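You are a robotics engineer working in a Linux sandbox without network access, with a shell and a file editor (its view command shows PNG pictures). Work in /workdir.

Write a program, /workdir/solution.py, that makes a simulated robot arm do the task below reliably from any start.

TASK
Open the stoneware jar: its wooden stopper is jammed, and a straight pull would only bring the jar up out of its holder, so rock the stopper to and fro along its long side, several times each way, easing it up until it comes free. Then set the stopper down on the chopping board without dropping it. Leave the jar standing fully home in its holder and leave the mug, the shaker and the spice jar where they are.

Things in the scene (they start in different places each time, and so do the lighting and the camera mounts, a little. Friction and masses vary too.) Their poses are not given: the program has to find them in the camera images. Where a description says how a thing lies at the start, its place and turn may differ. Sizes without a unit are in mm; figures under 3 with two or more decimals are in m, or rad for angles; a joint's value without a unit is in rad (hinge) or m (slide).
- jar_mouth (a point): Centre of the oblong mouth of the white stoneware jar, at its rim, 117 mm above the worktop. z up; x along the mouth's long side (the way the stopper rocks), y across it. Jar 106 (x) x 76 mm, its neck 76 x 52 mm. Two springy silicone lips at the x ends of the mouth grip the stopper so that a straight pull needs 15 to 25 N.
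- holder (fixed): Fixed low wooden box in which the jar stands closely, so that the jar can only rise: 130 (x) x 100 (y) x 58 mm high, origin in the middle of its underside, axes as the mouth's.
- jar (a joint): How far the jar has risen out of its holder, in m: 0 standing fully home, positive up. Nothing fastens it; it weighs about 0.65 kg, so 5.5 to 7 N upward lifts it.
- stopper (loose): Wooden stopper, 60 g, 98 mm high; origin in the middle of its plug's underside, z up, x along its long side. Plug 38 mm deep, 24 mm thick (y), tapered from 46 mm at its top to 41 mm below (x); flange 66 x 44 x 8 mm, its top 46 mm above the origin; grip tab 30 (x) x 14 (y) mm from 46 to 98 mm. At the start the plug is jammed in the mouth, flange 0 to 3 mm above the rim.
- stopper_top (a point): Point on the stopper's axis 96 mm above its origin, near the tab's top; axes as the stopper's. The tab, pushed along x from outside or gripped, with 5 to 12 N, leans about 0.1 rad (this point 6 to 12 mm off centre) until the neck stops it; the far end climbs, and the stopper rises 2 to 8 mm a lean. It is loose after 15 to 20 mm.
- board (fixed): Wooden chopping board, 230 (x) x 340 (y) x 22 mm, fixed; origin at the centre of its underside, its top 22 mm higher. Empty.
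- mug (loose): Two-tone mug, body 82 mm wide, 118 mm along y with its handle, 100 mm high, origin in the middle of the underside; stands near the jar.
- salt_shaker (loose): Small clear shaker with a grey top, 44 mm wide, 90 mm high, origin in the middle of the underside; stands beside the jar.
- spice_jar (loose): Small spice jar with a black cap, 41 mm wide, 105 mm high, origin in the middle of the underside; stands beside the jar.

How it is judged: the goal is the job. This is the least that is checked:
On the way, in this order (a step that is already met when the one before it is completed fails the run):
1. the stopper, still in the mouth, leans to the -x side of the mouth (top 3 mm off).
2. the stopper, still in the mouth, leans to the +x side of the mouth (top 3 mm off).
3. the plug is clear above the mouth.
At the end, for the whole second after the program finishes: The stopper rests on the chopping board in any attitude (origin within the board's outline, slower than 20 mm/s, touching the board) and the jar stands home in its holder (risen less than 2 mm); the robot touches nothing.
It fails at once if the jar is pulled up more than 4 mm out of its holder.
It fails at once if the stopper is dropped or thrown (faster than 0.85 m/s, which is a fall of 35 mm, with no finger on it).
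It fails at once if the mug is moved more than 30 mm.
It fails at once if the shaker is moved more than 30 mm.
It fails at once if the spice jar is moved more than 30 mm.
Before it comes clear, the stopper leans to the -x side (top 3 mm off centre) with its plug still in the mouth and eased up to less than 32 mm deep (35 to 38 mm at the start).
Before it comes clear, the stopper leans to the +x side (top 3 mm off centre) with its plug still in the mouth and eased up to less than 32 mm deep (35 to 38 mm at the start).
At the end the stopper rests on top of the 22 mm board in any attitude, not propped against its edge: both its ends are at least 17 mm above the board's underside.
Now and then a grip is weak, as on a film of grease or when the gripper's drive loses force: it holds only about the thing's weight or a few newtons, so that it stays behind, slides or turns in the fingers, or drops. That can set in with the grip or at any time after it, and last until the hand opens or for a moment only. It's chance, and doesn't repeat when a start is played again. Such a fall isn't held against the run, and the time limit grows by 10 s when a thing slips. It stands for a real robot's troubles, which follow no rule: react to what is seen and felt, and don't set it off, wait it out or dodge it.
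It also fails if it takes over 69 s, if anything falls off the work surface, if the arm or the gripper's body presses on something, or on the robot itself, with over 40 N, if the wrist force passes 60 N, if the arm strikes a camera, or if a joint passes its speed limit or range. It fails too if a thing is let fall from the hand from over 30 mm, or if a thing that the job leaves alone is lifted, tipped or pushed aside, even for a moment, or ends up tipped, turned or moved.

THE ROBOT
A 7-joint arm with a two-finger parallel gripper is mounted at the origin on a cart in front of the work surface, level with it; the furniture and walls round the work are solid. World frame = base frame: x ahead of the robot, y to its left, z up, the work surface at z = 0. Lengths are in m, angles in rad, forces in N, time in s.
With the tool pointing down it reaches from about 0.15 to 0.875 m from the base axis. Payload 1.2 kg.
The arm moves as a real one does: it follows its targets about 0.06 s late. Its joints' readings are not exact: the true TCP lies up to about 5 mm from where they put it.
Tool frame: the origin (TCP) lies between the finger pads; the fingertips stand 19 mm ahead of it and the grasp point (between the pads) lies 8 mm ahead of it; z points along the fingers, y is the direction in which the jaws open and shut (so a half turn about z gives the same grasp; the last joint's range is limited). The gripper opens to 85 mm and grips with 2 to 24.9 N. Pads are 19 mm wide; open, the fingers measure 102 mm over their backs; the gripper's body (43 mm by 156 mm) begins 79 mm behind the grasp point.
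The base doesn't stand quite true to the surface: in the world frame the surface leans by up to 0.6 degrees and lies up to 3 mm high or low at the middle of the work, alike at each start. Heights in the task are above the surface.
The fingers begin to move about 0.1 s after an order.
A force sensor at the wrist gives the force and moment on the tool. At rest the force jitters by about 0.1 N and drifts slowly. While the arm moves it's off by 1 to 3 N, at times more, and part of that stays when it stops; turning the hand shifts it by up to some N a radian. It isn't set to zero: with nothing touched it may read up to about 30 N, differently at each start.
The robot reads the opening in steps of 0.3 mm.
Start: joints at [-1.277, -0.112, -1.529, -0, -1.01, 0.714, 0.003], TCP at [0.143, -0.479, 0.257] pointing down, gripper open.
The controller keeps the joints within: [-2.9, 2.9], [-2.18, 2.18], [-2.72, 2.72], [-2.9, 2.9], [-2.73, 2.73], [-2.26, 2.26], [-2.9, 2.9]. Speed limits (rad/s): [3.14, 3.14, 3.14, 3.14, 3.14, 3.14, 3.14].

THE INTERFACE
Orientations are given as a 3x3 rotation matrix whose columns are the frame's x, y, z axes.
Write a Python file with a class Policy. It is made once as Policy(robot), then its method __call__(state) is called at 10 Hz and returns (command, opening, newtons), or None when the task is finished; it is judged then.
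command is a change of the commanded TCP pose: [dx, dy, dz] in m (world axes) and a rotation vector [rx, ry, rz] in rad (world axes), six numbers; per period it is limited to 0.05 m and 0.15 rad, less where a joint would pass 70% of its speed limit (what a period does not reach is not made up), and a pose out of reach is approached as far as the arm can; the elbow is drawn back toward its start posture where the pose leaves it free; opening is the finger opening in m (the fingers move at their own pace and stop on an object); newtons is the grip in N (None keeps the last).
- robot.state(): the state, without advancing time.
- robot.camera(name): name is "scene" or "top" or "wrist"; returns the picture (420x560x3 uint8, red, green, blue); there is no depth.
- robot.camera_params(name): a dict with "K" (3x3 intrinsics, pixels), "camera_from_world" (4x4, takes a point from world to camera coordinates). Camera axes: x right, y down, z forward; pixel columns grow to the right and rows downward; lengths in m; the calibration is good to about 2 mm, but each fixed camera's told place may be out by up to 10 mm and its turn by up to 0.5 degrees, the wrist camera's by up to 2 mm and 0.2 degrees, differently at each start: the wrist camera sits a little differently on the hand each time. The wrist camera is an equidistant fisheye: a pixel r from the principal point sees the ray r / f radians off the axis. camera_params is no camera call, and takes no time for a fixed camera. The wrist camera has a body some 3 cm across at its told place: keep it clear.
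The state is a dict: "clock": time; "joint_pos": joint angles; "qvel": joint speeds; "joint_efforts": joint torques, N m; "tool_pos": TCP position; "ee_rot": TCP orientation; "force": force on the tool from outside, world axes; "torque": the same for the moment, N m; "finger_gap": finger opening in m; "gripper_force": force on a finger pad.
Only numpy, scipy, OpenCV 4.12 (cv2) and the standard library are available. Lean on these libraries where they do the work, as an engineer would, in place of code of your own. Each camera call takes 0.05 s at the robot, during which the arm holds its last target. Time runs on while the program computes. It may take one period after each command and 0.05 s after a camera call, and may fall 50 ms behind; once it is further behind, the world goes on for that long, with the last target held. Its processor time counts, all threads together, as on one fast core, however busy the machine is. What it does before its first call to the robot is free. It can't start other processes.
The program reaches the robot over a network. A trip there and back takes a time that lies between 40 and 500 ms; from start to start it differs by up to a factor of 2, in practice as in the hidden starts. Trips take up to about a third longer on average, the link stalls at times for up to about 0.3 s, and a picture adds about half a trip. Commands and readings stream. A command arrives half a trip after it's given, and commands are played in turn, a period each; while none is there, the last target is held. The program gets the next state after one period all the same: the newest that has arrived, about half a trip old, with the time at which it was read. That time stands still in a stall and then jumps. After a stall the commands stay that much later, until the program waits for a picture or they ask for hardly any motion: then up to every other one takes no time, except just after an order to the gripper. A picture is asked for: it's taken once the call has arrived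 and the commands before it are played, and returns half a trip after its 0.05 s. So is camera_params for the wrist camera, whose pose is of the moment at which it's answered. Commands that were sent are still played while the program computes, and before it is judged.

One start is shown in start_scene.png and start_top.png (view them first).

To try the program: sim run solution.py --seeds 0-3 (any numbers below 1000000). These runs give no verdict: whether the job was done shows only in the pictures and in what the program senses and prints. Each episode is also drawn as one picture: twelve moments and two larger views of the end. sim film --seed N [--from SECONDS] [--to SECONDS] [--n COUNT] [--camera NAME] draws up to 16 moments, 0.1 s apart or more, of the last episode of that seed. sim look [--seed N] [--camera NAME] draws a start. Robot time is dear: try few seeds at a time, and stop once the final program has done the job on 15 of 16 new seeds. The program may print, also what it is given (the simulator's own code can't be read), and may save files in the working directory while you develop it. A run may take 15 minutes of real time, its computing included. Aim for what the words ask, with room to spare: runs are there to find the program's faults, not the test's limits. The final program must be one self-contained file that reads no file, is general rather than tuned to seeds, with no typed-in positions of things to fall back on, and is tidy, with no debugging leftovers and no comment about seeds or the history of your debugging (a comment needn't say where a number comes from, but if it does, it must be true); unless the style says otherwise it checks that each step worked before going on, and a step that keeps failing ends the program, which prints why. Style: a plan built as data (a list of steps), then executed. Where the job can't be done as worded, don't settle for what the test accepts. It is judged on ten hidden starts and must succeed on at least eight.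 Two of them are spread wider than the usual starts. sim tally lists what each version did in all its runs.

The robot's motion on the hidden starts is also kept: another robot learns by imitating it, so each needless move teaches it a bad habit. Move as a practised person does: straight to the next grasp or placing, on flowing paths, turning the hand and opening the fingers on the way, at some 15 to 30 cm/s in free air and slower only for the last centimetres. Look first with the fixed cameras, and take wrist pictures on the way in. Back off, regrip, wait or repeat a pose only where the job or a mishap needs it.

View /workdir/start_scene.png

View /workdir/start_top.png

```bash
cd /workdir; ls -la; sim --help; sim run --help; sim look --help; sim film --help; nproc
```

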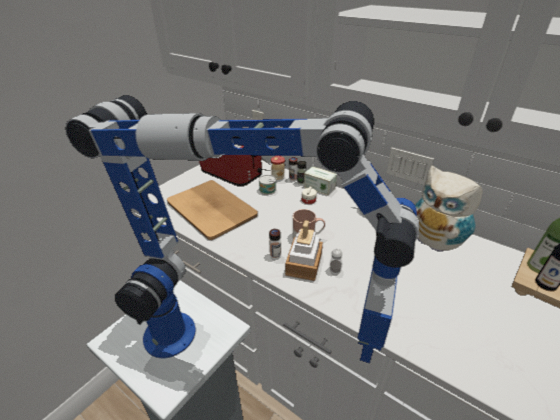

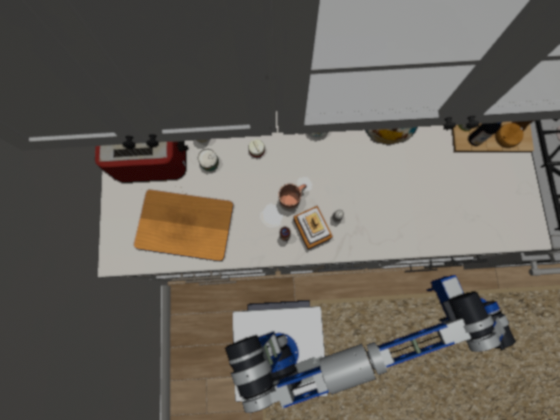

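```text
total 608
drwxr-xr-x  3 agent agent   4096 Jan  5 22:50 .
drwxr-xr-x 23 root  root    4096 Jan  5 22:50 ..
drwxr-xr-x  2 agent agent   4096 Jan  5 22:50 pics
-rw-r--r--  1 agent agent 373916 Jan  1  1970 start_scene.png
-rw-r--r--  1 agent agent 230801 Jan  1  1970 start_top.png
usage: sim [-h] {run,look,film,tally} ...

positional arguments:
  {run,look,film,tally}

options:
  -h, --help            show this help message and exit
usage: sim run [-h] [--seeds SEEDS] [--film] program

positional arguments:
  program

options:
  -h, --help     show this help message and exit
  --seeds SEEDS
  --film
usage: sim look [-h] [--seed SEED] [--camera CAMERA]

options:
  -h, --help       show this help message and exit
  --seed SEED
  --camera CAMERA
usage: sim film [-h] [--seed SEED] [--from START] [--to STOP] [--n N]
                [--camera CAMERA]

options:
  -h, --help       show this help message and exit
  --seed SEED
  --from START
  --to STOP
  --n N
  --camera CAMERA
4
```

```bash
cd /workdir; for s in 0 1 2; do sim look --seed $s; done; sim look --seed 0 --camera wrist; sim look --seed 0 --camera top; ls -la pics; sim tally; python3 -c "import cv2,scipy,numpy;print(cv2.__version__,scipy.__version__,numpy.__version__)"; python3 -c "import matplotlib"
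```

```text
picture: /workdir/pics/look_1.png
picture: /workdir/pics/look_2.png
picture: /workdir/pics/look_3.png
picture: /workdir/pics/look_4.png
picture: /workdir/pics/look_5.png
total 1644
drwxr-xr-x 2 agent agent   4096 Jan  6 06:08 .
drwxr-xr-x 3 agent agent   4096 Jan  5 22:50 ..
-rw-r--r-- 1 agent agent 356994 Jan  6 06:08 look_1.png
-rw-r--r-- 1 agent agent 363228 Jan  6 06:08 look_2.png
-rw-r--r-- 1 agent agent 370913 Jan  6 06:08 look_3.png
-rw-r--r-- 1 agent agent 357811 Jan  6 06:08 look_4.png
-rw-r--r-- 1 agent agent 216641 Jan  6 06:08 look_5.png
no runs yet
4.12.0 1.16.1 2.3.5
Traceback (most recent call last):
  File "<string>", line 1, in <module>
    import matplotlib
ModuleNotFoundError: No module named 'matplotlib'
```

```bash
cd /workdir; mkdir -p data; cat > grab.py <<'E'
import numpy as np, pickle, time, os
class Policy:
    def __init__(s, robot): s.r=robot
    def __call__(s, st):
        d={'st':st}
        for n in ('scene','top','wrist'):
            d[n]=s.r.camera(n); d[n+'_p']=s.r.camera_params(n)
            print(n, d[n+'_p'], s.r.state()['clock'])
        print(st)
        k=len([f for f in os.listdir('/workdir/data') if f.startswith('g')])
        pickle.dump(d,open('/workdir/data/g%d_%d.pkl'%(k,int(d['top'].sum())%10000),'wb'))
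        return None
E
sim run grab.py --seeds 0; ls data
```

View /workdir/pics/look_4.png

```text
seed 0: ran (2.02 s)
  peaks (forces smoothed over 0.04 s; joint_speed as a share of its limit): {'wrist_N': 0.11, 'joint_speed': 0.0}
  printed:
    scene {'K': array([[346.71727759,   0.        , 283.08807006],
           [  0.        , 346.71727759, 212.40539564],
           [  0.        ,   0.        ,   1.        ]]), 'camera_from_world': array([[ 0.56694531, -0.82311812, -0.03239704, -0.31072479],
           [-0.51594441, -0.32416252, -0.79291868,  0.3283865 ],
           [ 0.64216383,  0.4662566 , -0.60846561,  0.95311907],
           [ 0.        ,  0.        ,  0.        ,  1.        ]])} 0.1417
    top {'K': array([[381.72914322,   0.        , 279.64355022],
           [  0.        , 381.72914322, 212.37904789],
           [  0.        ,   0.        ,   1.        ]]), 'camera_from_world': array([[-0.00696133, -0.99997085,  0.00313819, -0.02082134],
           [-0.97810717,  0.00615633, -0.20801075,  0.51964709],
           [ 0.20798536, -0.00451752, -0.97812151,  1.33569625],
           [ 0.        ,  0.        ,  0.        ,  1.        ]])} 0.3667
    wrist {'K': array([[325.1922621 ,   0.        , 281.12552481],
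           [  0.        , 325.1922621 , 209.04190155],
           [  0.        ,   0.        ,   1.        ]]), 'camera_from_world': array([[-9.59148298e-01, -2.82902203e-01,  9.40892959e-04,
            -6.39826411e-03],
           [-2.70906920e-01,  9.19427716e-01,  2.85065108e-01,
             4.39599062e-01],
           [-8.15106301e-02,  2.73164818e-01, -9.58507694e-01,
             5.32200954e-01],
           [ 0.00000000e+00,  0.00000000e+00,  0.00000000e+00,
             1.00000000e+00]])} 0.675
    {'clock': 0.0, 'joint_pos': array([-1.27988599e+00, -1.07850710e-01, -1.53376524e+00,  6.56438131e-05,
           -1.01569806e+00,  7.11174432e-01,  3.33719767e-03]), 'qvel': array([-0.00204927,  0.00150727, -0.0032151 , -0.00038256, -0.00025863,
            0.00144008,  0.00065505]), 'joint_efforts': array([ 9.48035911e-02, -1.30011493e+01,  1.53045285e+01, -4.90579276e-01,
            1.28593219e+00,  1.09766448e-02,  8.92075482e-03]), 'tool_pos': array([ 0.14120259, -0.47685586,  0.2528325 ]), 'ee_rot': array([[-2.83617673e-01,  9.58932272e-01, -3.14863201e-03],
           [ 9.58872100e-01,  2.83635149e-01,  1.07423986e-02],
           [ 1.11942954e-02,  2.75987080e-05, -9.99937342e-01]]), 'force': array([  4.46399525,   8.43668767, -14.1223222 ]), 'torque': array([ 0.28407435, -0.29114533, -0.08688816]), 'gripper_force': 0.0, 'finger_gap': 0.08460000000000001}
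1 run
g0_1125.pkl
```

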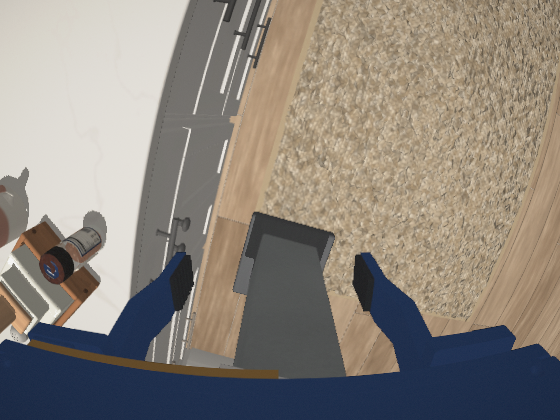

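```bash
cd /workdir; sim run grab.py --seeds 1-11 | grep -E "^seed|} [0-9]"; ls data; cat > m.py <<'E'
import pickle,glob,cv2,numpy as np
np.set_printoptions(precision=4,suppress=True)
fs=sorted(glob.glob('data/g*'))
T=[];S=[]
for f in fs:
    d=pickle.load(open(f,'rb'))
    st=d['st']; H=np.eye(4);H[:3,:3]=st['ee_rot'];H[:3,3]=st['tool_pos']
    X=np.linalg.inv(H)@np.linalg.inv(d['wrist_p']['camera_from_world'])
    print(f,X[:3,3],X[:3,2],np.linalg.inv(d['top_p']['camera_from_world'])[:3,3],np.linalg.inv(d['scene_p']['camera_from_world'])[:3,3], d['wrist_p']['K'][0,0])
    T.append(d['top']);S.append(d['scene'])
print(X)
for n,L in (('T',T),('S',S)):
    cv2.imwrite(f'pics/{n}.png',np.vstack([np.hstack(L[i:i+3]) for i in range(0,12,3)])[...,::-1])
E
python3 m.py
```

View /workdir/pics/T.png

View /workdir/pics/S.png

```text
seed 1: ran (2.01 s)
           [ 0.        ,  0.        ,  0.        ,  1.        ]])} 0.15
           [ 0.        ,  0.        ,  0.        ,  1.        ]])} 0.325
             1.00000000e+00]])} 0.6583
seed 2: ran (2.08 s)
           [ 0.        ,  0.        ,  0.        ,  1.        ]])} 0.2333
             1.00000000e+00]])} 0.4417
             1.00000000e+00]])} 0.7333
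seed 3: ran (1.79 s)
           [ 0.        ,  0.        ,  0.        ,  1.        ]])} 0.1167
           [ 0.        ,  0.        ,  0.        ,  1.        ]])} 0.2583
             1.00000000e+00]])} 0.4667
seed 4: ran (1.94 s)
             1.00000000e+00]])} 0.1417
           [ 0.        ,  0.        ,  0.        ,  1.        ]])} 0.3333
             1.00000000e+00]])} 0.6
seed 5: ran (2.11 s)
           [ 0.        ,  0.        ,  0.        ,  1.        ]])} 0.1167
             1.00000000e+00]])} 0.4917
             1.00000000e+00]])} 0.775
seed 6: ran (1.88 s)
           [ 0.        ,  0.        ,  0.        ,  1.        ]])} 0.1333
             1.00000000e+00]])} 0.3083
             1.00000000e+00]])} 0.55
seed 7: ran (1.85 s)
           [ 0.        ,  0.        ,  0.        ,  1.        ]])} 0.125
           [ 0.        ,  0.        ,  0.        ,  1.        ]])} 0.275
             1.00000000e+00]])} 0.5167
seed 8: ran (2.07 s)
           [ 0.        ,  0.        ,  0.        ,  1.        ]])} 0.1833
           [ 0.        ,  0.        ,  0.        ,  1.        ]])} 0.3833
             1.00000000e+00]])} 0.725
seed 9: ran (1.78 s)
           [ 0.        ,  0.        ,  0.        ,  1.        ]])} 0.1083
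           [ 0.        ,  0.        ,  0.        ,  1.        ]])} 0.25
             1.00000000e+00]])} 0.4583
seed 10: ran (2.07 s)
           [ 0.        ,  0.        ,  0.        ,  1.        ]])} 0.1583
           [ 0.        ,  0.        ,  0.        ,  1.        ]])} 0.375
             1.00000000e+00]])} 0.7
seed 11: ran (2.07 s)
           [ 0.        ,  0.        ,  0.        ,  1.        ]])} 0.15
             1.00000000e+00]])} 0.3
             1.00000000e+00]])} 0.7
g0_1125.pkl
g10_958.pkl
g11_3655.pkl
g1_3727.pkl
g2_6213.pkl
g3_7030.pkl
g4_5854.pkl
g5_4816.pkl
g6_8969.pkl
g7_2944.pkl
g8_1107.pkl
g9_9172.pkl
data/g0_1125.pkl [-0.0743 -0.0066 -0.1328] [ 0.2743 -0.0007  0.9616] [ 0.2303 -0.018   1.4146] [-0.2665 -0.5937  0.8303] 325.19226210127806
data/g10_958.pkl [-0.0743 -0.0067 -0.1328] [ 0.2742 -0.0007  0.9617] [ 0.2041 -0.0326  1.433 ] [-0.2724 -0.5594  0.8289] 325.19226210127806
data/g11_3655.pkl [-0.0743 -0.0066 -0.1329] [ 0.2741 -0.0006  0.9617] [ 0.2025 -0.0317  1.4068] [-0.2798 -0.5689  0.8482] 325.19226210127806
data/g1_3727.pkl [-0.0743 -0.0067 -0.1329] [ 0.2741 -0.0007  0.9617] [ 0.2151 -0.0365  1.4405] [-0.2724 -0.5908  0.8349] 325.19226210127806
data/g2_6213.pkl [-0.0743 -0.0066 -0.1329] [ 0.2741 -0.0007  0.9617] [ 0.2251 -0.0272  1.407 ] [-0.2486 -0.5742  0.8289] 325.19226210127806
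data/g3_7030.pkl [-0.0743 -0.0066 -0.1329] [ 0.2742 -0.0007  0.9617] [ 0.2299 -0.0367  1.4344] [-0.2615 -0.5782  0.8394] 325.19226210127806
data/g4_5854.pkl [-0.0743 -0.0067 -0.1329] [ 0.2742 -0.0007  0.9617] [ 0.2281 -0.0296  1.4019] [-0.2553 -0.5686  0.8542] 325.19226210127806
data/g5_4816.pkl [-0.0743 -0.0066 -0.1328] [ 0.2743 -0.0006  0.9617] [ 0.204  -0.03    1.4332] [-0.2577 -0.5635  0.8297] 325.19226210127806
data/g6_8969.pkl [-0.0743 -0.0066 -0.1329] [ 0.2741 -0.0007  0.9617] [ 0.21   -0.0478  1.437 ] [-0.2476 -0.5624  0.8548] 325.19226210127806
data/g7_2944.pkl [-0.0743 -0.0066 -0.1329] [ 0.2742 -0.0006  0.9617] [ 0.2254 -0.0204  1.4048] [-0.2815 -0.5838  0.8248] 325.19226210127806
data/g8_1107.pkl [-0.0743 -0.0066 -0.1329] [ 0.2741 -0.0007  0.9617] [ 0.2027 -0.0255  1.429 ] [-0.2789 -0.5718  0.8478] 325.19226210127806
data/g9_9172.pkl [-0.0743 -0.0066 -0.1329] [ 0.2742 -0.0007  0.9617] [ 0.2169 -0.0361  1.4383] [-0.2797 -0.5689  0.8281] 325.19226210127806
[[ 0.0009  0.9617  0.2742 -0.0743]
 [-1.      0.0011 -0.0007 -0.0066]
 [-0.001  -0.2742  0.9617 -0.1329]
 [ 0.      0.      0.      1.    ]]
```

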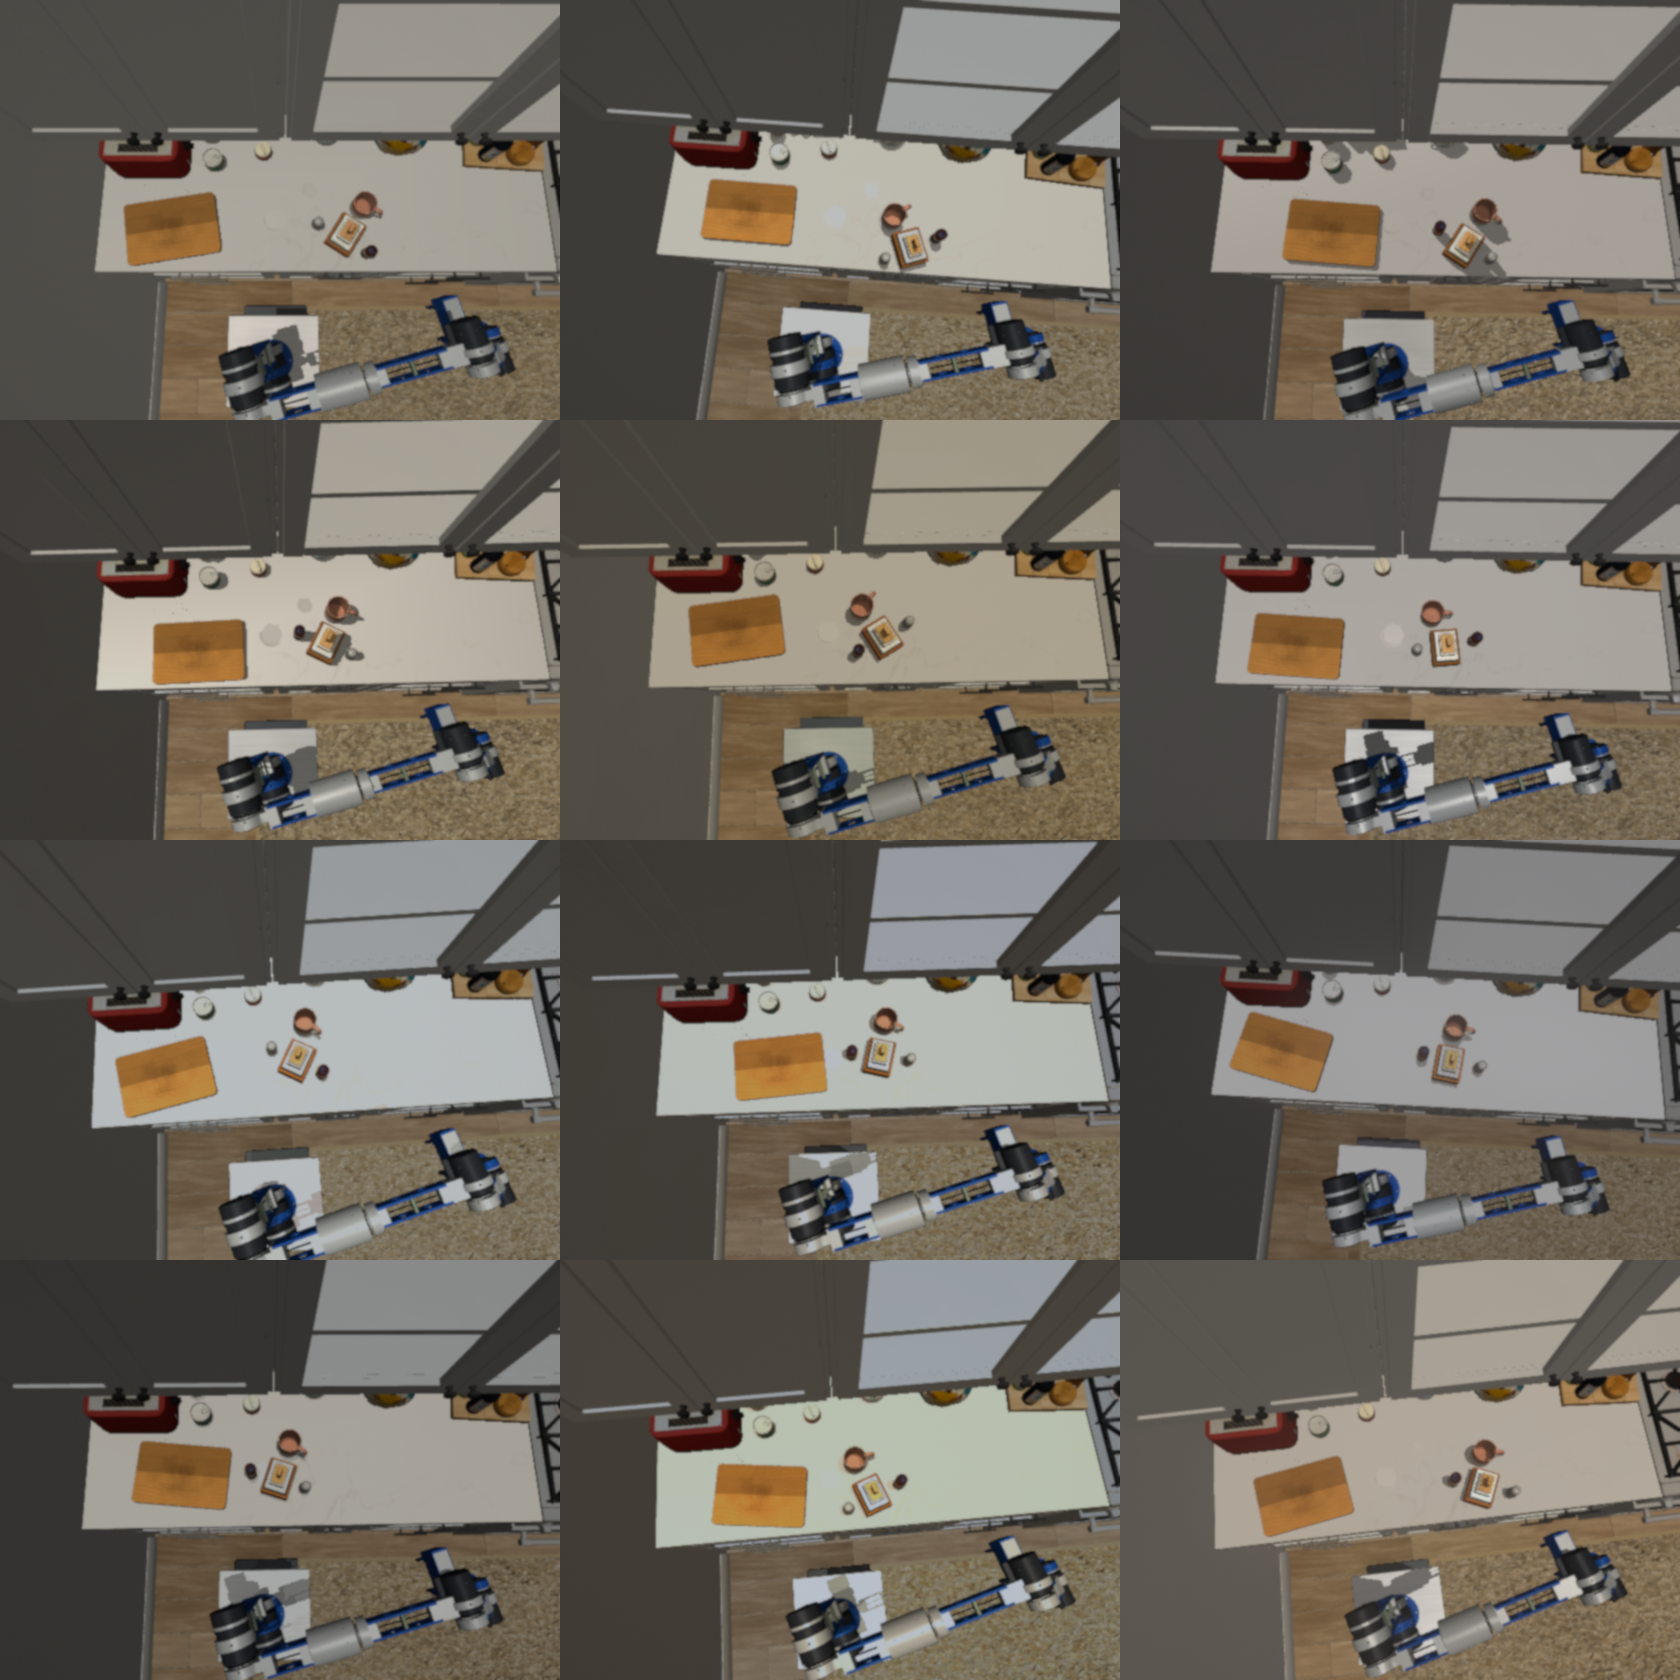

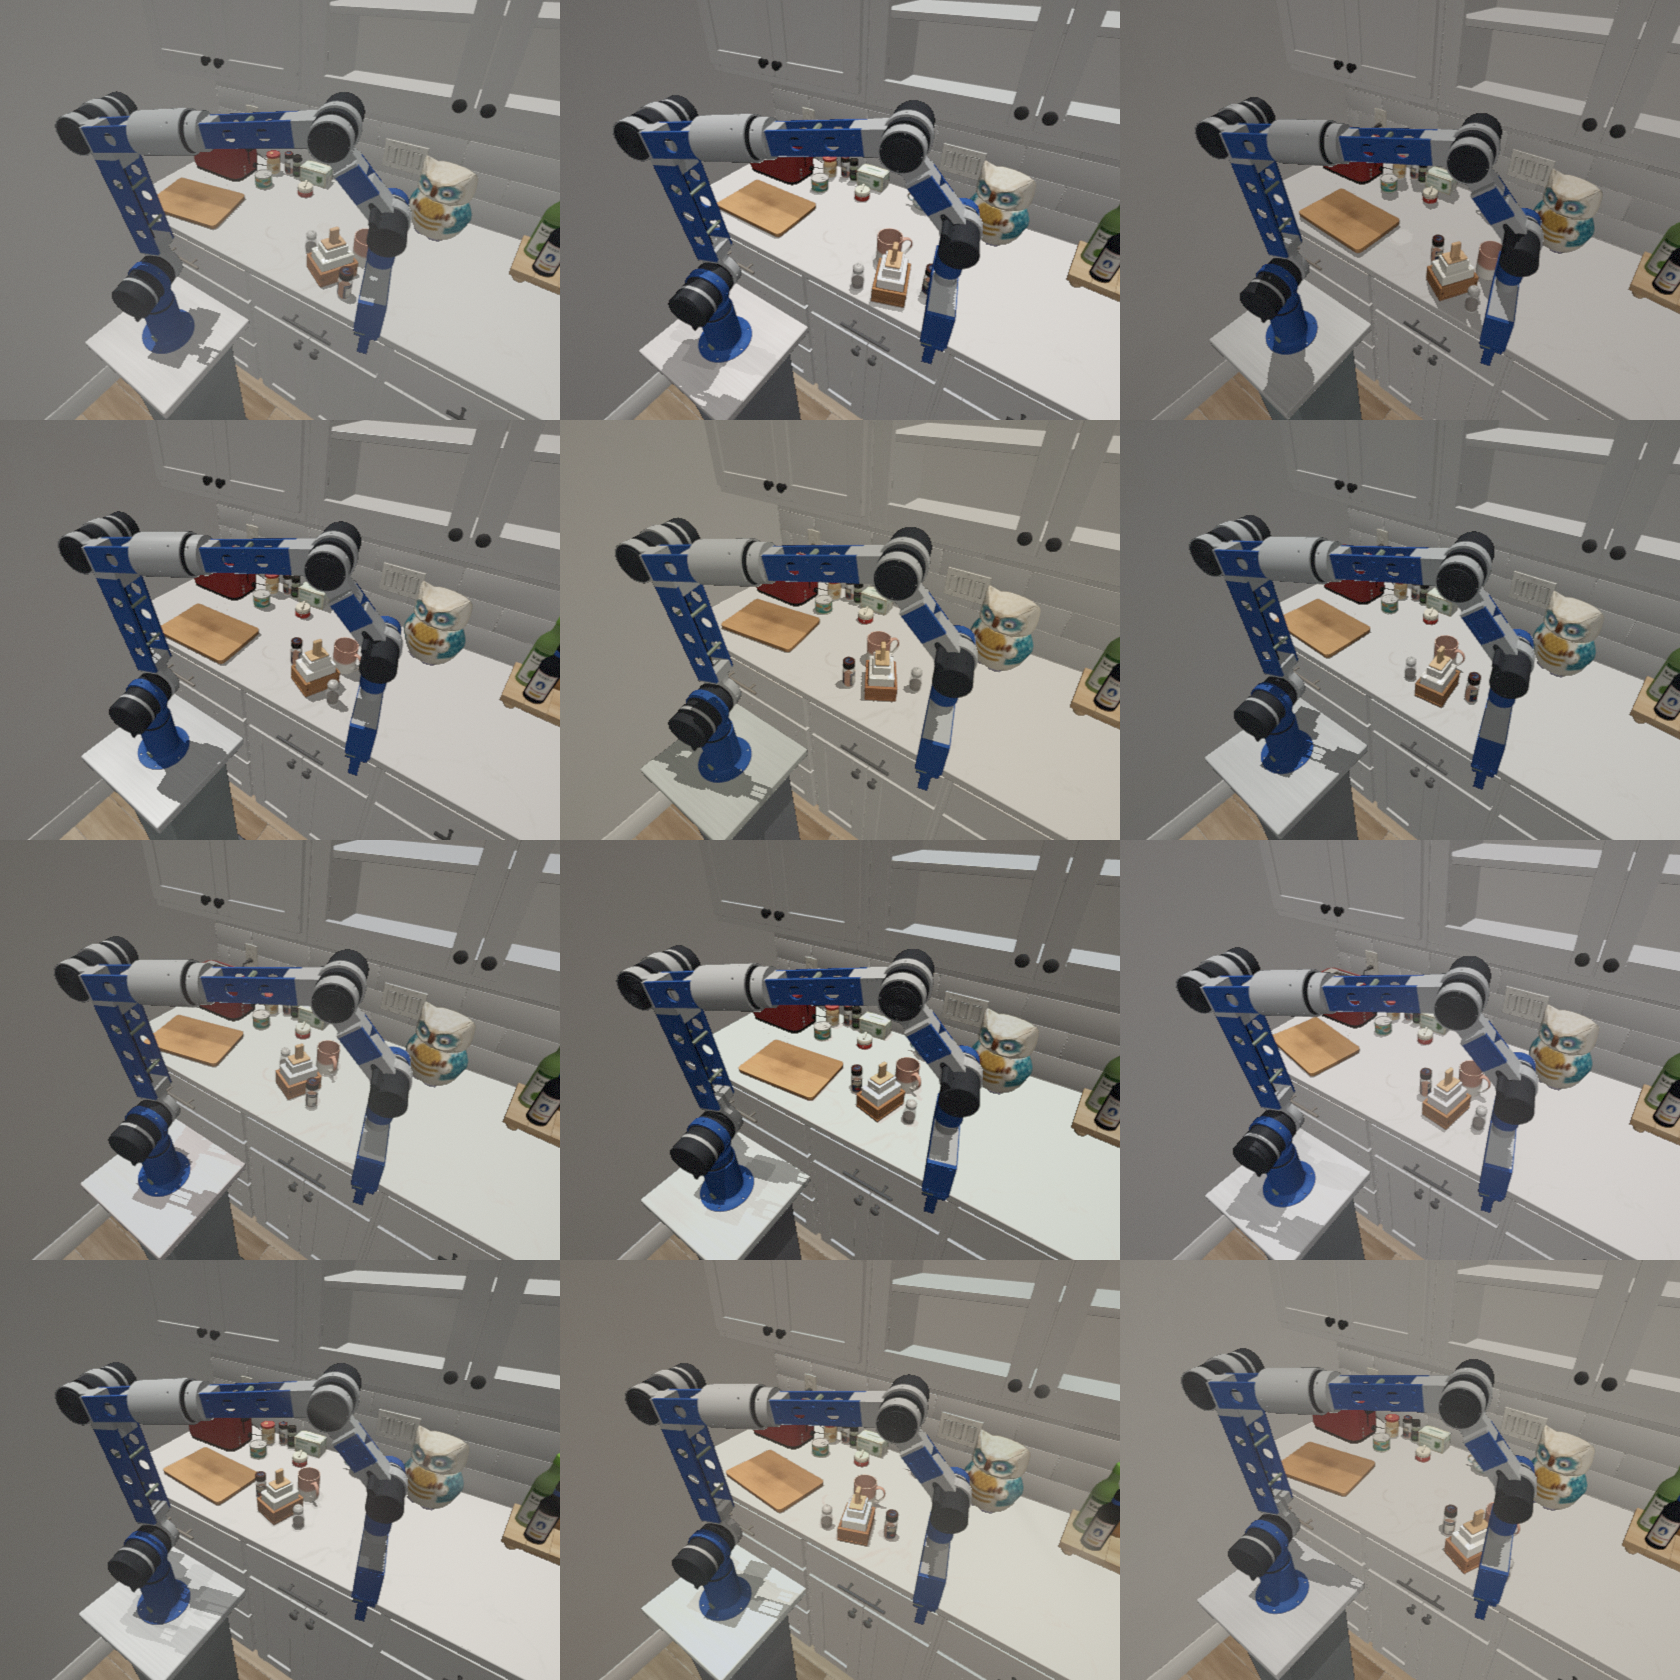

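```bash
cd /workdir; cat > m2.py <<'E'
import pickle,glob,cv2,numpy as np
fs=sorted(glob.glob('data/g*'))
L=[];M=[]
for f in fs:
    d=pickle.load(open(f,'rb')); p=d['top_p']
    xs=np.arange(0.6,0.25,-0.001); ys=np.arange(0.12,-0.42,-0.001)
    X,Y=np.meshgrid(xs,ys,indexing='ij'); P=np.stack([X,Y,X*0+0.058,X*0+1],-1)@p['camera_from_world'][:3].T@p['K'].T
    uv=(P[...,:2]/P[...,2:]).astype('f4')
    im=cv2.remap(d['top'],uv,None,cv2.INTER_CUBIC);L.append(im)
cv2.imwrite('pics/T.png',np.vstack([np.hstack(L[i:i+3]) for i in range(0,12,3)])[...,::-1])
E
python3 m2.py
```

View /workdir/pics/T.png

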